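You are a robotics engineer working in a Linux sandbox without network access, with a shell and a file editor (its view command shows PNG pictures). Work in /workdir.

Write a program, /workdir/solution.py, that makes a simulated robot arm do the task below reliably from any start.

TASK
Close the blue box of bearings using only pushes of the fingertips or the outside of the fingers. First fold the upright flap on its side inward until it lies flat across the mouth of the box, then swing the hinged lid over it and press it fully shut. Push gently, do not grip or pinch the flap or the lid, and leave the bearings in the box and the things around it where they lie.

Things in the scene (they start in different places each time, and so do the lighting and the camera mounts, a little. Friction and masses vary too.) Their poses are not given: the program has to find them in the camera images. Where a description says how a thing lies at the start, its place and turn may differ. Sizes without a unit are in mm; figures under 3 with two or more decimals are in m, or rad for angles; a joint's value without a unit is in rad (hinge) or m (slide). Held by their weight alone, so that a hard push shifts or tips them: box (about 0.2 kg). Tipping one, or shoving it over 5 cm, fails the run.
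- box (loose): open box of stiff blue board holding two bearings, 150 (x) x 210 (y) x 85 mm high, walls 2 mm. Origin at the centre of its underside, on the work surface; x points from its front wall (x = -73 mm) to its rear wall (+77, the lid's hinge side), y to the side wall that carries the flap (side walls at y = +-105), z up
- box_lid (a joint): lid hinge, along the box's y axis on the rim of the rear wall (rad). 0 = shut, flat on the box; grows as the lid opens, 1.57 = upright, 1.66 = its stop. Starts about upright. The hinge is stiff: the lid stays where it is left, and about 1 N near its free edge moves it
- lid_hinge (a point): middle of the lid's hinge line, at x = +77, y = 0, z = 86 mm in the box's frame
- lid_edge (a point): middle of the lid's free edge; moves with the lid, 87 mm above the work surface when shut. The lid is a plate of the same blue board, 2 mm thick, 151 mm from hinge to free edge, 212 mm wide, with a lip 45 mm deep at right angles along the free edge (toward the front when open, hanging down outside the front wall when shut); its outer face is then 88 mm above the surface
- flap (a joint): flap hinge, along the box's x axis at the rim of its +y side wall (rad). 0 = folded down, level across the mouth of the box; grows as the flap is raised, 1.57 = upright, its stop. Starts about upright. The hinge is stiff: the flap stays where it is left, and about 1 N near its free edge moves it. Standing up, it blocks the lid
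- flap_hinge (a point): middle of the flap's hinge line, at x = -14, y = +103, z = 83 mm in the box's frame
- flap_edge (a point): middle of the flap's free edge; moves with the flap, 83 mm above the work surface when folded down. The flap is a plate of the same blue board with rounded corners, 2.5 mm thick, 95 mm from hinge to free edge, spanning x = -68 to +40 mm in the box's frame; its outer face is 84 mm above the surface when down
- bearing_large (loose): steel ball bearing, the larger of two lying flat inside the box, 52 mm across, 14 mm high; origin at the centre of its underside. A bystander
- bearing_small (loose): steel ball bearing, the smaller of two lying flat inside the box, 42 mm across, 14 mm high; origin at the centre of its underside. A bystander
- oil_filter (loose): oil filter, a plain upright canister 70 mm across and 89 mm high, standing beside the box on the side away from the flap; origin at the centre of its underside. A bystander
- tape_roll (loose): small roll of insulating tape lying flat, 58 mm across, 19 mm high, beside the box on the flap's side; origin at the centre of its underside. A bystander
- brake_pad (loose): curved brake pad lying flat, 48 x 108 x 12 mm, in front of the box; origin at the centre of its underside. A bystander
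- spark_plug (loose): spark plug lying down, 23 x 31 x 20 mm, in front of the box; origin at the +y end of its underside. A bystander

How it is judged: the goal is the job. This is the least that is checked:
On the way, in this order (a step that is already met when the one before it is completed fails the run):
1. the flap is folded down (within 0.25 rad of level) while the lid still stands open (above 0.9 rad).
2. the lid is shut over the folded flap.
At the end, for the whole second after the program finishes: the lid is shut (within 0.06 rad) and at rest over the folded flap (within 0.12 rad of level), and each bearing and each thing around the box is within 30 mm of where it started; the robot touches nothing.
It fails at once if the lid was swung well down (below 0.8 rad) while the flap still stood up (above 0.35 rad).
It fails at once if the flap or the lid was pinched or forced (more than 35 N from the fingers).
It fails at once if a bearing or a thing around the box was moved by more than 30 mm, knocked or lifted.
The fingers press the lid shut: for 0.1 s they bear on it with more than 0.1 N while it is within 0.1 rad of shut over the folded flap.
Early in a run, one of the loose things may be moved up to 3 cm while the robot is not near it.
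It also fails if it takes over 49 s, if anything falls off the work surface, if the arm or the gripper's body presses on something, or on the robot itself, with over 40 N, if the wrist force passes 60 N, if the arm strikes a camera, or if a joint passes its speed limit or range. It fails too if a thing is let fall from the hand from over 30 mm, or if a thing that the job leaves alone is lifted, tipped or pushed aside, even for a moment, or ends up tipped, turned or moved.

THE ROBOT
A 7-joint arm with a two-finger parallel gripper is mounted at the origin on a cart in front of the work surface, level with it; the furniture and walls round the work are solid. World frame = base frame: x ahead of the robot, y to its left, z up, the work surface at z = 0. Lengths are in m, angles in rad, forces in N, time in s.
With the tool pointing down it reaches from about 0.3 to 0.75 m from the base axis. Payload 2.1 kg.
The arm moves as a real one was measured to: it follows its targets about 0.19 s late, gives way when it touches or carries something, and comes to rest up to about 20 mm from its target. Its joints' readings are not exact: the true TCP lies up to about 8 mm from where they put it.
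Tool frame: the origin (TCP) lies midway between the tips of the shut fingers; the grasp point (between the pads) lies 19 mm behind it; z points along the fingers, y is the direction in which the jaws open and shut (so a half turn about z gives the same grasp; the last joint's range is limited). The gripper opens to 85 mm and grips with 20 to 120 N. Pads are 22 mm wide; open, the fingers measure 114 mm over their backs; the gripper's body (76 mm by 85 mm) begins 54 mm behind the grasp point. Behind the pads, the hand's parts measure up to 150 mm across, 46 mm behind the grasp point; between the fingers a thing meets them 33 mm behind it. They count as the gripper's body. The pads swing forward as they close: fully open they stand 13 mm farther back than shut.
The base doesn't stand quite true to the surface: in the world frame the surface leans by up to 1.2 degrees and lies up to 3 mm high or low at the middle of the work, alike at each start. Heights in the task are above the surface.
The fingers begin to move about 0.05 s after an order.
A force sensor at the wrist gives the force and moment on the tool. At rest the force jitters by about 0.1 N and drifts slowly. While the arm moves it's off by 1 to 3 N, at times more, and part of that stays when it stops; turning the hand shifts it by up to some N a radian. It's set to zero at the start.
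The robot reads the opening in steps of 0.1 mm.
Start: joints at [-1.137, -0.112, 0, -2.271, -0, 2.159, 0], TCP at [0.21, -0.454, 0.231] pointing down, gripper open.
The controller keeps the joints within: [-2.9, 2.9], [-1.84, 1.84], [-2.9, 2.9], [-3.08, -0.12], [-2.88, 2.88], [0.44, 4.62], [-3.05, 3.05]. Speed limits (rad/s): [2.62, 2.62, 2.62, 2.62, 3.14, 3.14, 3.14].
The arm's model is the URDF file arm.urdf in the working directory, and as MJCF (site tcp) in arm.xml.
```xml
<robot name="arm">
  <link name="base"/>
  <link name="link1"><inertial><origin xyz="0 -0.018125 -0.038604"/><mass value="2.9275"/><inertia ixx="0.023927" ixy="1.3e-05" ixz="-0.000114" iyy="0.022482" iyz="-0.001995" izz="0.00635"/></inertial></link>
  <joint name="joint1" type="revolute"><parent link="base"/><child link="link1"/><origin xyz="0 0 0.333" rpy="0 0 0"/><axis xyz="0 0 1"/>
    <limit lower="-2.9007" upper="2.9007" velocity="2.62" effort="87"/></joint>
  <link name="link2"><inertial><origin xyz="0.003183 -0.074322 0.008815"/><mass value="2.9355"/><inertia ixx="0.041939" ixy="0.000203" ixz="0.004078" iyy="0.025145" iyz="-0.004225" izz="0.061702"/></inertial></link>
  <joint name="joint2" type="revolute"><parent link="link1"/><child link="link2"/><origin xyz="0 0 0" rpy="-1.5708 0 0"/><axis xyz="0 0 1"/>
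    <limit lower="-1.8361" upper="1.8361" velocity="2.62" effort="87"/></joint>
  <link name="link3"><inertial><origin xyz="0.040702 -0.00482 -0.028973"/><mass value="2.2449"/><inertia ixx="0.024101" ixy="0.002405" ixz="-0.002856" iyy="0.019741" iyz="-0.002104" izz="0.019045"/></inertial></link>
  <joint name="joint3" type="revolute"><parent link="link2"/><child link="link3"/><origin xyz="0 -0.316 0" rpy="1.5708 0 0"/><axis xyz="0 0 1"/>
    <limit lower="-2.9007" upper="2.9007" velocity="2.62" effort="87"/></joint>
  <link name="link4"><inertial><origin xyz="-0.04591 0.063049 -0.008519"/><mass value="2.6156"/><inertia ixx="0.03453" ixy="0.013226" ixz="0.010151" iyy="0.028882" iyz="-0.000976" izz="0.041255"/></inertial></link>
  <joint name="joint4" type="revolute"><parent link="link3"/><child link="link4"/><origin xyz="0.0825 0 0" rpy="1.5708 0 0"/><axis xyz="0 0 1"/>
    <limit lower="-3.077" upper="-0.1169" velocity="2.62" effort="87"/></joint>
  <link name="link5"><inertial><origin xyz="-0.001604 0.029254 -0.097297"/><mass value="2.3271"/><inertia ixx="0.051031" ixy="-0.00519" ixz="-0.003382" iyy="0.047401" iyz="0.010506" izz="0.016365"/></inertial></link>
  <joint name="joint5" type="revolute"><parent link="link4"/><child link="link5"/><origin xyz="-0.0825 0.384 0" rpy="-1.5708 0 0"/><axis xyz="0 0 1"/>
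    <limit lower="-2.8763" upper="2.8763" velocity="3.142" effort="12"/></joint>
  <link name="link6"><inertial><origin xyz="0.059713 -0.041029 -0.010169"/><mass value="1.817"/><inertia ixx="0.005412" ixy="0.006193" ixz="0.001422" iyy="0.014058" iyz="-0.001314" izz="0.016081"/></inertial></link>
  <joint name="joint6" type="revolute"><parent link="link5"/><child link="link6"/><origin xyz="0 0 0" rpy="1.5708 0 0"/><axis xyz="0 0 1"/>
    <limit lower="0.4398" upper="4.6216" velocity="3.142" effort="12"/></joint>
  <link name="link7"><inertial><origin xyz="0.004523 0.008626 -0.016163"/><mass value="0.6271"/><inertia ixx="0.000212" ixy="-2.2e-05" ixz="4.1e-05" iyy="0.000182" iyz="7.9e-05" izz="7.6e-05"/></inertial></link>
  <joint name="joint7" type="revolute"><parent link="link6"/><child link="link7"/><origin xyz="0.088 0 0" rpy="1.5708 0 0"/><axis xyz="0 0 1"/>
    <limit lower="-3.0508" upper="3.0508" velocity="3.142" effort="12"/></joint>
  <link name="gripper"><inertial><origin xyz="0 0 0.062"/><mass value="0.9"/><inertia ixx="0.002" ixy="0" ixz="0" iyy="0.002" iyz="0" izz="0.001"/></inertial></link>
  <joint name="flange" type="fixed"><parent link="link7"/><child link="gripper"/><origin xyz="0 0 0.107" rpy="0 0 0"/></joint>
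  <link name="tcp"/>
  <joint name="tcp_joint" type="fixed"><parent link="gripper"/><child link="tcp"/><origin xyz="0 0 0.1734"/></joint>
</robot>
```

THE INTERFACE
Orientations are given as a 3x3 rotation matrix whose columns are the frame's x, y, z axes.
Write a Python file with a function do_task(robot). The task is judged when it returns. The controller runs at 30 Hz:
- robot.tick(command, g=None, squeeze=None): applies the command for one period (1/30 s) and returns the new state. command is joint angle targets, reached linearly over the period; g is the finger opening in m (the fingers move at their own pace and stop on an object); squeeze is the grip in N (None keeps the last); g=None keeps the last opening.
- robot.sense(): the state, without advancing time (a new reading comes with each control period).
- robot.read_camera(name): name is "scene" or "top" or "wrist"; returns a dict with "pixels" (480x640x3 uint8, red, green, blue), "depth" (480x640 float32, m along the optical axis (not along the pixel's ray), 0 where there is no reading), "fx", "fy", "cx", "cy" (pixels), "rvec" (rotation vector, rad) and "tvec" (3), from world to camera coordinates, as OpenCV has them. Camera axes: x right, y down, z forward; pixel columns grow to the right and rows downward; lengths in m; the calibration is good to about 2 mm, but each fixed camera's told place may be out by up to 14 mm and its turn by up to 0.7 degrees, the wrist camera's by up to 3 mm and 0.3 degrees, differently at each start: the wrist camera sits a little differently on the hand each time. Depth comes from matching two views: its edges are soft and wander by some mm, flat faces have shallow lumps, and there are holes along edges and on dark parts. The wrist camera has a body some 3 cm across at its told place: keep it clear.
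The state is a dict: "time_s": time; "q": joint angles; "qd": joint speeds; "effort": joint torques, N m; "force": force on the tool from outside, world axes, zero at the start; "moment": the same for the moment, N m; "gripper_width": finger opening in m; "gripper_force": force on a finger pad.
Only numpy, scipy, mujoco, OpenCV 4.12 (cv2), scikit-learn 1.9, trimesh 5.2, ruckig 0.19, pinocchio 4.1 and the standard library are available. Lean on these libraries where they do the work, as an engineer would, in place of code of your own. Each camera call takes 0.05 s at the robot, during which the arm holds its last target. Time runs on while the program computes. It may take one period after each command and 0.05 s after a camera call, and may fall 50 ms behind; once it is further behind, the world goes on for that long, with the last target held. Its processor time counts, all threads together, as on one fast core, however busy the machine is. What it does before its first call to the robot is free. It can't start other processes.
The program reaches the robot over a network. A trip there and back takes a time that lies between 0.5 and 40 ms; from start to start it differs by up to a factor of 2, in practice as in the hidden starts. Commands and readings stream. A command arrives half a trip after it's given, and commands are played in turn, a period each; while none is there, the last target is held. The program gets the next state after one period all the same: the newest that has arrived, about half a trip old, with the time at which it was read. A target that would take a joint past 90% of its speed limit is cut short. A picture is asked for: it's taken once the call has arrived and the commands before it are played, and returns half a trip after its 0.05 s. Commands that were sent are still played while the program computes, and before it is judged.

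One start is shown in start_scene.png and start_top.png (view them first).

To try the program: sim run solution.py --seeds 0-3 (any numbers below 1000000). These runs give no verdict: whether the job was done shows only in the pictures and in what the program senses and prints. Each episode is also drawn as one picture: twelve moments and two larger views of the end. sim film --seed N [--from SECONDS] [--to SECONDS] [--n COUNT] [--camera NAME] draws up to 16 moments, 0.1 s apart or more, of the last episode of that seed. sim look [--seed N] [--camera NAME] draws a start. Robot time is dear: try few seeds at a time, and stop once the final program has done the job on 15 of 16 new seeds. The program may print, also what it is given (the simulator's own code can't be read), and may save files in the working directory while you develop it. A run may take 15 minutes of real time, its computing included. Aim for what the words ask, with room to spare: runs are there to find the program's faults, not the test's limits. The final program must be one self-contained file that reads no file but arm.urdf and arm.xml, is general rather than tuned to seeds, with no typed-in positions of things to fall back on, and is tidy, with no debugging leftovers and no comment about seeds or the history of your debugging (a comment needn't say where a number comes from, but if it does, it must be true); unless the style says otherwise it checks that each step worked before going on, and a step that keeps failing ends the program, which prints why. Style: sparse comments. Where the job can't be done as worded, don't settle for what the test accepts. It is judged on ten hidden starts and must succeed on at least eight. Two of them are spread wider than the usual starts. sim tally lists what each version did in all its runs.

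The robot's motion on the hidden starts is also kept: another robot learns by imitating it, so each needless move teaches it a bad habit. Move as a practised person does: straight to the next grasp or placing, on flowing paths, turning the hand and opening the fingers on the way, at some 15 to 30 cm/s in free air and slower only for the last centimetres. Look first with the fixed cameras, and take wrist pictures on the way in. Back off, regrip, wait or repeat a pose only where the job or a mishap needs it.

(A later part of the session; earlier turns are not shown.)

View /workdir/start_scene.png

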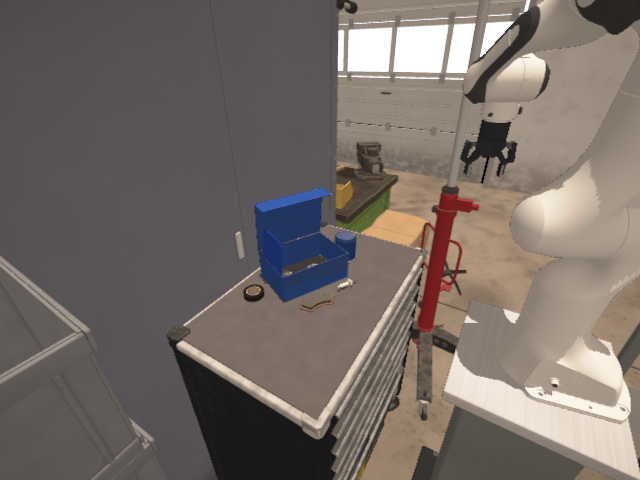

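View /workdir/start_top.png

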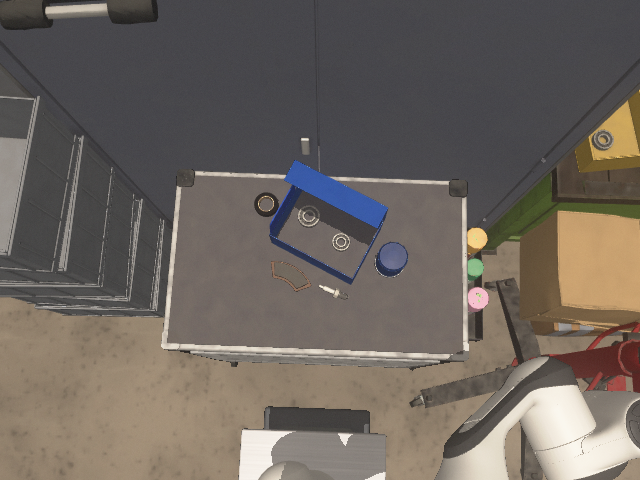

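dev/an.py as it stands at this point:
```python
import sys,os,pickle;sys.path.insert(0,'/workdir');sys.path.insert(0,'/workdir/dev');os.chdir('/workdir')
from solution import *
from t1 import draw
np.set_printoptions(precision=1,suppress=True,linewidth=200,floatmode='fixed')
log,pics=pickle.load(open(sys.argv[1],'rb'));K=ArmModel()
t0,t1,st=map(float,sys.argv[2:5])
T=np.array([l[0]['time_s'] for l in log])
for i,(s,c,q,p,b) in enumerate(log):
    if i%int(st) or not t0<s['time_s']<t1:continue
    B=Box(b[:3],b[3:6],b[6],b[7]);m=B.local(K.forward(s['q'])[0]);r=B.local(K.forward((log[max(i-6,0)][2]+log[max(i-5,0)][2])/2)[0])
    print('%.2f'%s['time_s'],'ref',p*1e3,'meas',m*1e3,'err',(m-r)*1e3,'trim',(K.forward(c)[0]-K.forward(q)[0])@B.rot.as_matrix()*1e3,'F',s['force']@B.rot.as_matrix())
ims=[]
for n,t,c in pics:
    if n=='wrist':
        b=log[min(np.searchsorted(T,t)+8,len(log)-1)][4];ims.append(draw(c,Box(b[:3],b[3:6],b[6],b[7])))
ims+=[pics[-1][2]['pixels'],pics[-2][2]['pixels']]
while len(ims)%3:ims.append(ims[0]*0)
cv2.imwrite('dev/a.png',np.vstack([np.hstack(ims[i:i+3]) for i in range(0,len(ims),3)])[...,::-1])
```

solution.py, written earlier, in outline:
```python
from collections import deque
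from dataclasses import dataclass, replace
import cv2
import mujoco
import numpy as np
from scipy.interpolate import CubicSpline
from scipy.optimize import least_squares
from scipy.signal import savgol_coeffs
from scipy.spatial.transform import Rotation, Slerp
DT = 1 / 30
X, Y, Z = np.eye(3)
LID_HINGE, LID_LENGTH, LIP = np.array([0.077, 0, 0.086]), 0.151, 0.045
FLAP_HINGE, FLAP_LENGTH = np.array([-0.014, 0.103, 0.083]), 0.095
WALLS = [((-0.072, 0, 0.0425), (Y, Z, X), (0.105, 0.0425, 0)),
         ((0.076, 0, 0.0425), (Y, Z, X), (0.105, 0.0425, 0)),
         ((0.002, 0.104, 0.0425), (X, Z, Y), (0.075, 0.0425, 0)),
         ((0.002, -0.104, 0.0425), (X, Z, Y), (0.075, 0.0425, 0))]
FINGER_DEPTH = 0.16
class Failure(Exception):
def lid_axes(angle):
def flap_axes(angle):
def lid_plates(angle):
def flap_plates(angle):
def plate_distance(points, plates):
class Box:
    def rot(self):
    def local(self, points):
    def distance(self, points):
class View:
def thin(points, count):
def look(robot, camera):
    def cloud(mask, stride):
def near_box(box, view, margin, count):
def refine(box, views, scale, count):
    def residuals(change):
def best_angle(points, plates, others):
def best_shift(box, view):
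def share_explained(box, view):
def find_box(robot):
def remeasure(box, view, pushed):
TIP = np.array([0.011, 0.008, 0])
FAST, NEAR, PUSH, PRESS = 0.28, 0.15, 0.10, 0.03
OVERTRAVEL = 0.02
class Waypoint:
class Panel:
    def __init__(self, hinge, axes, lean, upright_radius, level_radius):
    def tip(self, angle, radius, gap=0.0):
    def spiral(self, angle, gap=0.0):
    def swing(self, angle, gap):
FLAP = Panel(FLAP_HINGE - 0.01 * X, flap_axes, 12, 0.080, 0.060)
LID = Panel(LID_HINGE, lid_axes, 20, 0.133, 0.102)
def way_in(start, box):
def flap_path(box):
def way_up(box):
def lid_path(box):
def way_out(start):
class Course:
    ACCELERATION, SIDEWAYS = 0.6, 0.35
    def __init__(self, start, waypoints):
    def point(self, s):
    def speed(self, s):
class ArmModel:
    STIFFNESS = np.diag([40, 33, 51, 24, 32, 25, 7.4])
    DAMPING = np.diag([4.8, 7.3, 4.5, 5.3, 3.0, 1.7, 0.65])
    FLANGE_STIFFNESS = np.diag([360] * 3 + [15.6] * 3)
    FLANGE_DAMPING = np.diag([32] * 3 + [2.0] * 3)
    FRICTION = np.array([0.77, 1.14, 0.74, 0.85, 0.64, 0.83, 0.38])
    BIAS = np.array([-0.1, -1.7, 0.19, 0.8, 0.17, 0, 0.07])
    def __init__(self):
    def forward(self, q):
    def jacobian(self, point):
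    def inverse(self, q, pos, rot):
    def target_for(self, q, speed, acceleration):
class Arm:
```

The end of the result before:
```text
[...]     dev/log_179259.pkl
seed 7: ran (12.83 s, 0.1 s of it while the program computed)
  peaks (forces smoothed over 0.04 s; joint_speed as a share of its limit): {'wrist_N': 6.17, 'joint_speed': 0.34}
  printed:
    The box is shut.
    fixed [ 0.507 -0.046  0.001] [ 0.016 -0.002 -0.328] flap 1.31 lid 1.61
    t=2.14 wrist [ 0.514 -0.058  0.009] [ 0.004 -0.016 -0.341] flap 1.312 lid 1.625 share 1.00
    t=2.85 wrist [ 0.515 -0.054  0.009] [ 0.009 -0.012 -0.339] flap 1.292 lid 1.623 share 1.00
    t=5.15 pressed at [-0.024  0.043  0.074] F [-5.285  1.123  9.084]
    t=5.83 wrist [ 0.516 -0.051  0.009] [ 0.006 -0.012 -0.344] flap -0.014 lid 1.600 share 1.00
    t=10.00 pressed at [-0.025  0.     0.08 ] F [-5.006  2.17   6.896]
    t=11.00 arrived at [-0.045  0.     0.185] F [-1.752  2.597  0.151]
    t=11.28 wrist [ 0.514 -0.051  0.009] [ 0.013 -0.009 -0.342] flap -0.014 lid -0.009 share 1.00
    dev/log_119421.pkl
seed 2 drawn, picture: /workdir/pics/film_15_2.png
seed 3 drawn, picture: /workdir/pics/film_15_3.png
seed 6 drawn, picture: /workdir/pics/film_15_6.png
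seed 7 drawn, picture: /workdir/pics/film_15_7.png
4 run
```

```bash
cd /workdir; python dev/an.py dev/log_83823.pkl 2 8.5 3; sim film --seed 3 --from 2.4 --to 8.4 --n 16 --camera scene; sim film --seed 6 --from 6.6 --to 10.6 --n 12 --camera scene; sim tally; for f in 252754 83823 179259 119421; do python dev/an.py dev/log_$f.pkl 4.5 11 1 >/dev/null; done; python dev/an.py dev/log_83823.pkl 0 0 3
```

View /workdir/dev/a.png

```text
2.18 ref [-94.3  -5.8 238.3] meas [-119.0  -20.8  244.3] err [17.3  9.6 -4.9] trim [17.2 -4.0  0.2] F [-0.8  1.6 -0.8]
2.28 ref [-74.5   5.7 231.4] meas [-101.5   -6.4  234.8] err [ 8.6  3.7 -4.8] trim [15.1 -3.6  3.1] F [-1.1  0.5 -0.3]
2.38 ref [-57.2  16.8 224.6] meas [-86.3   0.6 230.6] err [ 2.2 -2.3 -2.4] trim [13.2 -3.6  4.8] F [-2.8  0.9  0.7]
2.48 ref [-42.7  28.1 218.1] meas [-70.3   8.9 227.2] err [-0.3 -3.8 -0.1] trim [12.5 -2.5  4.7] F [-2.3 -0.3 -0.3]
2.58 ref [-31.7  40.1 212.4] meas [-54.9  18.7 223.4] err [-0.9 -2.8  1.5] trim [10.6 -1.6  6.2] F [-1.5 -0.4 -1.4]
2.68 ref [-25.4  51.5 208.4] meas [-41.2  30.5 218.6] err [-0.8 -1.0  2.2] trim [ 7.7 -1.6  7.9] F [-1.2  0.3 -1.3]
2.86 ref [-22.6  63.7 205.6] meas [-25.8  52.3 210.0] err [ 4.5  9.7 -1.4] trim [4.4 0.3 6.5] F [-1.0  0.2 -0.5]
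2.96 ref [-22.5  78.1 202.0] meas [-22.7  62.0 207.0] err [ 2.1  8.4 -0.8] trim [-4.4  3.0  6.2] F [-1.6  0.4 -1.0]
3.06 ref [-23.6  88.6 196.9] meas [-21.4  63.9 204.4] err [0.9 3.6 0.3] trim [-6.5 -0.1  6.4] F [-2.3 -0.7  0.1]
3.16 ref [-24.2  95.7 189.7] meas [-22.0  74.3 200.6] err [ 0.7 -0.2  0.2] trim [-2.3 -1.5  2.0] F [-2.4  0.8 -0.6]
3.26 ref [-24.4 100.7 179.4] meas [-23.4  85.3 195.0] err [ 0.3 -1.1 -0.3] trim [ 1.6 -0.9 -2.8] F [-1.2  0.7 -0.2]
3.36 ref [-24.2 102.4 169.1] meas [-24.6  94.6 187.5] err [-0.3 -0.3 -0.3] trim [ 2.1 -1.4 -0.3] F [-2.4 -0.2 -0.4]
3.46 ref [-24.0 100.6 161.4] meas [-24.9 101.0 177.8] err [-0.5  0.6  0.3] trim [ 2.4 -0.7  3.2] F [-2.7  1.2 -0.5]
3.56 ref [-23.9  96.0 156.1] meas [-24.6 103.4 168.3] err [-0.4  1.6  0.7] trim [3.6 0.2 4.0] F [-2.5  1.3 -0.2]
3.66 ref [-23.9  87.3 151.9] meas [-24.1 101.7 161.1] err [-0.1  1.8  0.8] trim [ 7.3 -1.3  3.4] F [-1.9  0.8 -0.5]
3.76 ref [-24.0  78.0 148.5] meas [-23.8  96.1 155.9] err [0.2 1.4 0.6] trim [ 8.8 -1.7  4.0] F [-1.8  1.2 -0.1]
3.86 ref [-24.0  69.9 143.3] meas [-24.2  87.4 151.4] err [-0.2  1.7  0.1] trim [ 9.1 -1.0  1.3] F [-2.2  1.4 -0.5]
3.96 ref [-24.0  63.3 135.8] meas [-24.2  78.6 147.7] err [-0.2  2.2 -0.0] trim [ 8.4 -1.2 -0.2] F [-1.8  0.3  0.3]
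4.06 ref [-24.0  57.1 127.9] meas [-24.1  71.0 142.5] err [-0.1  2.3  0.4] trim [ 7.8 -2.4  1.4] F [-1.7 -0.6  1.1]
4.16 ref [-24.0  51.9 119.4] meas [-24.3  64.0 135.4] err [-0.3  1.7  0.9] trim [ 7.8 -2.7  0.9] F [-1.1  0.4  0.2]
4.26 ref [-24.0  48.0 110.2] meas [-24.6  57.3 127.7] err [-0.6  1.1  1.2] trim [ 7.4 -2.6  0.5] F [-1.4 -0.1  0.3]
4.36 ref [-24.0  45.0 100.7] meas [-24.9  51.6 119.3] err [-0.9  0.5  1.4] trim [ 7.1 -2.6  0.3] F [-1.7 -0.9  0.2]
4.46 ref [-24.0  43.4  93.9] meas [-25.1  47.4 110.0] err [-1.2 -0.0  1.3] trim [ 6.9 -1.8  3.7] F [-2.3  0.3  0.7]
4.56 ref [-24.0  42.9  90.4] meas [-25.3  44.6 100.6] err [-1.3  0.0  1.4] trim [ 6.4 -0.9  4.9] F [-2.0  0.4 -0.5]
4.66 ref [-24.0  42.7  87.4] meas [-25.4  43.4  93.9] err [-1.4  0.1  0.7] trim [ 6.2 -1.2  2.0] F [-1.8  0.2 -0.1]
4.76 ref [-24.0  42.6  84.4] meas [-25.5  42.9  89.8] err [-1.5  0.1 -0.1] trim [ 6.1 -1.2  1.3] F [-1.9  0.5 -0.4]
4.86 ref [-24.0  42.5  81.4] meas [-25.5  42.6  86.6] err [-1.5 -0.1 -0.4] trim [ 6.1 -1.2  1.3] F [-1.7  0.6 -0.3]
4.96 ref [-24.0  42.6  78.4] meas [-25.6  42.3  83.5] err [-1.6 -0.3 -0.4] trim [ 6.1 -1.2  1.3] F [-1.9  0.2 -0.2]
5.06 ref [-24.0  42.7  75.4] meas [-25.5  42.2  80.6] err [-1.5 -0.4 -0.3] trim [ 6.1 -1.2  1.3] F [-1.6 -0.0  0.1]
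5.16 ref [-24.0  42.8  72.4] meas [-25.4  42.0  78.0] err [-1.4 -0.6  0.0] trim [ 6.2 -1.2  1.2] F [-5.4  1.1  8.7]
5.26 ref [-24.6  42.5  76.4] meas [-24.8  42.0  78.2] err [-0.8 -0.7  3.3] trim [-1.9  1.0 14.5] F [-3.6  0.5  4.2]
5.36 ref [-26.0  41.9  86.3] meas [-24.7  41.9  78.5] err [-0.6 -0.9  5.7] trim [-10.7   2.7  16.8] F [-3.3  1.1  1.2]
5.46 ref [-28.2  40.8 102.1] meas [-24.9  41.5  81.3] err [-0.1 -0.9  3.6] trim [-14.3   3.4  16.7] F [-1.8  0.7 -0.9]
5.56 ref [-30.6  38.5 123.8] meas [-26.2  40.9  88.8] err [ 0.1 -0.9  0.2] trim [-17.4   4.6  16.6] F [-0.7  0.1 -1.9]
5.66 ref [-32.1  33.8 150.4] meas [-27.8  40.4 102.7] err [ 0.8 -0.1 -2.7] trim [-17.0   4.5  15.5] F [-1.7  0.5 -0.7]
5.84 ref [-31.4  26.8 175.3] meas [-30.0  34.5 145.2] err [ 1.0 -3.3 17.1] trim [-10.7   2.3   8.9] F [-3.0 -0.1  0.1]
5.94 ref [-28.1  18.0 199.1] meas [-32.2  29.9 166.8] err [-0.1 -2.9 12.2] trim [ 1.9 -0.6 10.9] F [-2.0  1.6  0.5]
6.04 ref [-22.2  10.1 218.5] meas [-33.0  21.3 184.2] err [-1.1 -0.2  3.8] trim [ 5.2 -1.6  4.4] F [-3.5 -0.2  0.3]
6.14 ref [-14.6   4.3 233.3] meas [-28.6  15.0 200.4] err [-0.6  2.2 -3.2] trim [ 4.6 -1.9  2.5] F [-3.1 -1.0 -0.4]
6.24 ref [ -5.4   0.5 244.4] meas [-21.7   9.1 215.6] err [-0.2  2.4 -6.1] trim [10.1 -3.7 -1.7] F [-3.1  0.9 -0.2]
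6.34 ref [  5.7  -1.5 253.0] meas [-13.4   4.4 230.1] err [-0.1  2.1 -5.5] trim [11.5 -2.6 -0.3] F [-2.7  0.5 -0.4]
6.44 ref [ 20.0  -2.0 259.8] meas [ -2.9   1.3 242.1] err [ 0.9  1.8 -3.9] trim [14.0 -2.1  0.0] F [-1.9  0.6 -0.8]
6.54 ref [ 36.9  -1.4 264.2] meas [  8.9  -1.7 251.7] err [ 1.1  0.2 -2.6] trim [15.4 -2.4 -0.4] F [-2.9  0.3 -0.7]
6.64 ref [ 54.5  -0.4 265.3] meas [ 23.2  -3.6 259.0] err [ 0.6 -1.5 -1.8] trim [15.0 -3.0  0.1] F [-2.0  1.1  0.4]
6.74 ref [ 69.5   0.2 263.4] meas [ 40.0  -3.6 263.6] err [ 0.1 -2.3 -1.0] trim [11.8 -3.3  2.6] F [-1.3  0.9  0.1]
6.84 ref [ 82.0   0.3 259.0] meas [ 57.1  -2.5 265.0] err [-0.1 -2.3 -0.1] trim [10.3 -2.7  3.3] F [-1.6  0.7 -1.1]
6.94 ref [ 90.7   0.1 252.8] meas [ 72.0  -1.6 263.3] err [ 0.2 -1.8  0.5] trim [10.7 -2.5  4.8] F [-1.5  0.9 -0.2]
7.04 ref [ 95.7  -0.0 245.3] meas [ 84.1  -1.0 258.9] err [ 0.4 -1.2  0.8] trim [11.2 -1.9  5.5] F [-1.2 -0.4 -0.3]
7.14 ref [ 97.6  -0.0 236.1] meas [ 92.1  -0.7 252.3] err [ 0.4 -0.8  0.6] trim [ 9.2 -0.8  4.6] F [-0.7  0.6 -1.4]
7.24 ref [ 96.1  -0.0 227.1] meas [ 96.7  -1.1 244.2] err [ 0.5 -1.1  0.3] trim [0.2 1.3 3.6] F [-0.8  0.5 -0.6]
7.34 ref [ 92.0   0.0 220.6] meas [ 98.2  -1.6 234.8] err [ 0.7 -1.6  0.3] trim [-4.3  2.3  7.9] F [-1.6 -0.2  0.0]
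7.44 ref [ 84.8   0.0 216.4] meas [ 96.3  -1.7 225.8] err [ 0.7 -1.7 -0.0] trim [-10.4   3.7  11.5] F [-2.0  0.4 -0.8]
7.54 ref [ 75.1   0.0 214.1] meas [ 92.1  -1.0 219.1] err [ 1.1 -1.0 -0.7] trim [-12.5   4.1  11.1] F [-0.6  0.1 -0.7]
7.64 ref [ 65.2   0.0 212.6] meas [ 86.0  -0.3 216.3] err [ 2.8 -0.3  0.4] trim [-11.4   4.1   9.3] F [-1.1 -0.0  0.8]
7.74 ref [ 55.4  -0.0 210.3] meas [ 76.8  -0.4 215.6] err [ 3.4 -0.4  1.7] trim [-11.2   3.9   7.6] F [-1.1 -0.3 -0.1]
7.84 ref [ 46.4  -0.0 206.1] meas [ 66.0  -0.5 213.7] err [ 2.5 -0.5  1.4] trim [-10.6   3.8   5.9] F [-2.1 -0.9  0.6]
7.94 ref [ 38.2  -0.0 200.4] meas [ 55.6  -0.6 211.1] err [ 1.7 -0.5  1.4] trim [-10.1   3.8   6.0] F [-2.1  0.6  1.4]
8.04 ref [ 30.3   0.0 194.2] meas [ 45.8  -0.4 206.8] err [ 0.8 -0.4  1.6] trim [-10.1   3.8   6.9] F [-1.8  0.2  0.8]
8.14 ref [ 22.6   0.0 187.9] meas [ 37.2  -0.0 201.3] err [ 0.3 -0.0  1.9] trim [-10.1   3.8   7.2] F [-1.8  0.1  1.2]
8.24 ref [ 15.2   0.0 181.1] meas [ 29.0   0.3 195.1] err [-0.0  0.3  2.0] trim [-9.5  3.7  6.7] F [-2.0  0.5  0.7]
8.34 ref [  8.3  -0.0 173.9] meas [ 21.1   0.5 188.6] err [-0.2  0.5  1.8] trim [-8.7  3.5  6.0] F [-1.8 -0.3  1.2]
8.44 ref [  2.1  -0.0 166.1] meas [ 13.6   0.7 181.6] err [-0.5  0.7  1.6] trim [-7.5  3.1  5.2] F [-1.5  0.3  1.3]
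picture: /workdir/pics/part_0_3.png
picture: /workdir/pics/part_1_6.png
version 1, dev/cap.py: 8 runs, on seeds 0-7; peak wrist force 0 N, highest fall 0 mm, largest shift of a thing to be left alone 0 mm
version 2, dev/dbg.py: 1 runs, on seeds 0; peak wrist force 5 N, highest fall 0 mm, largest shift of a thing to be left alone 22 mm
version 3, dev/dbg.py: 2 runs, on seeds 0-1; peak wrist force 8 N, highest fall 0 mm, largest shift of a thing to be left alone 3 mm
version 4, dev/dbg.py: 4 runs, on seeds 2-3,6-7; peak wrist force 6 N, highest fall 0 mm, largest shift of a thing to be left alone 3 mm
The program as it stands hasn't run.
```

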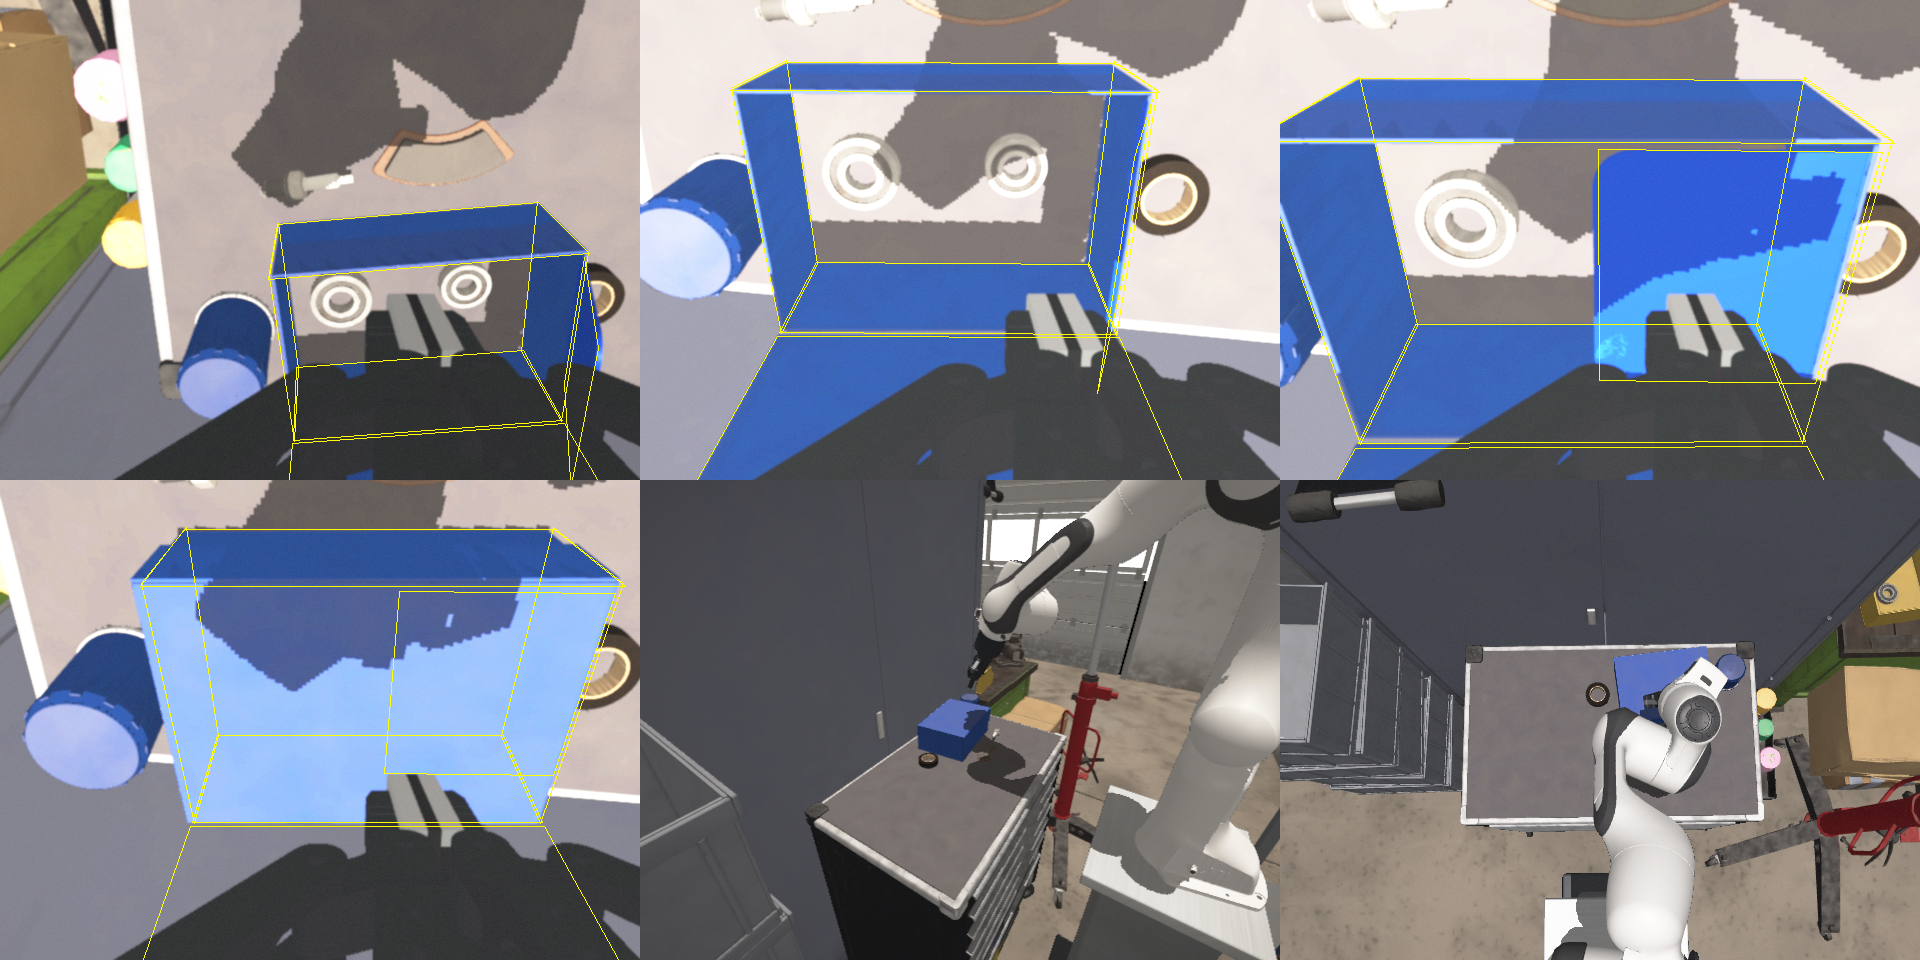

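View /workdir/pics/part_0_3.png

View /workdir/pics/part_1_6.png

```bash
cd /workdir; cat > dev/sm.py <<'E'
import sys,os,pickle;sys.path.insert(0,'/workdir');os.chdir('/workdir')
from solution import *
np.set_printoptions(precision=1,suppress=True,linewidth=200)
K=ArmModel();im=np.full((250*len(sys.argv[1:]),1500,3),255,'u1')
for k,f in enumerate(sys.argv[1:]):
    log,pics=pickle.load(open(f,'rb'))
    T=np.array([l[0]['time_s'] for l in log]);P=np.array([K.forward(l[0]['q'])[0] for l in log]);F=np.array([l[0]['force'][2] for l in log])
    v=np.linalg.norm(np.diff(P,axis=0),axis=1)/np.maximum(np.diff(T),1e-3)
    cv2.polylines(im,[np.c_[T[1:]*110,250*k+240-v*600].astype('i4')],False,(255,0,0),1,cv2.LINE_AA)
    cv2.polylines(im,[np.c_[T*110,250*k+200-F*10].astype('i4')],False,(0,0,255),1,cv2.LINE_AA)
    cv2.line(im,(0,250*k+240),(1500,250*k+240),(0,0,0))
    out=[]
    for m in(T<6.5,T>7):
        i=np.nonzero(m)[0][np.argmin(P[m,2])];b=log[i][4];out.append(Box(b[:3],b[3:6],0,0).local(P[i])*1e3)
    print(f,*out,'maxx %.3f'%P[:,0].max())
cv2.imwrite('dev/a.png',im)
E
python dev/sm.py dev/log_*.pkl
```

View /workdir/dev/a.png

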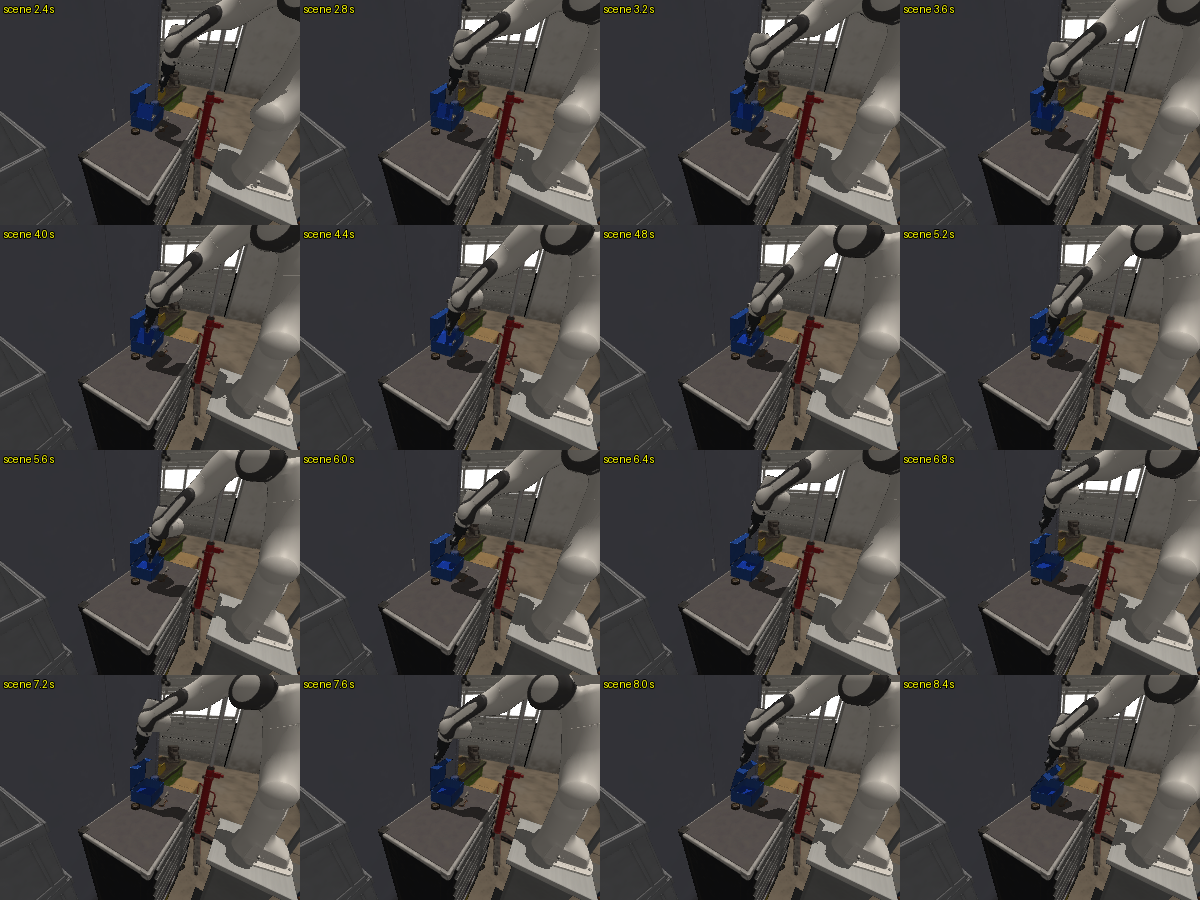

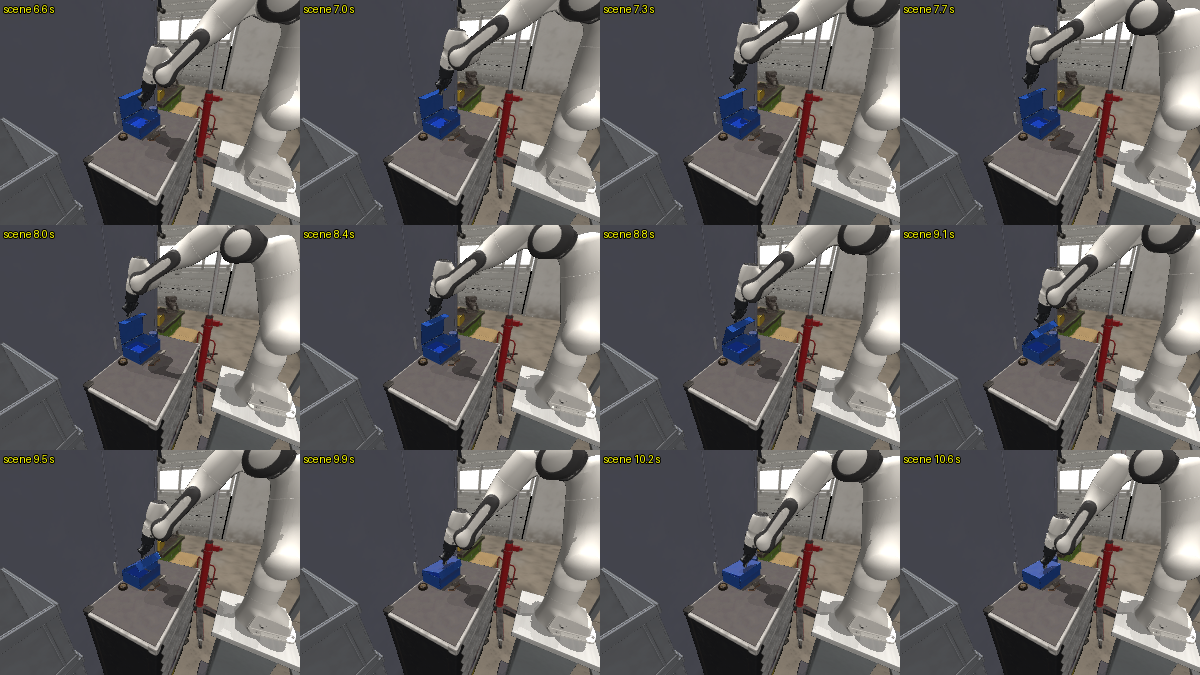

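```text
dev/log_119421.pkl [-22.6  42.1  80.2] [-25.6   0.1  85.8] maxx 0.618
dev/log_179259.pkl [-22.8  42.3  78.4] [-25.5   1.8  84.1] maxx 0.736
dev/log_231759.pkl [-24.2  41.8  81.4] [-27.1  -0.1  85.6] maxx 0.632
dev/log_252218.pkl [-23.6  42.6  80.1] [-26.    1.2  85.5] maxx 0.681
dev/log_252754.pkl [-23.8  42.2  81.5] [-26.3   0.8  86.7] maxx 0.703
dev/log_83823.pkl [-25.4  42.   78. ] [-25.7  -0.1  83.7] maxx 0.715
```

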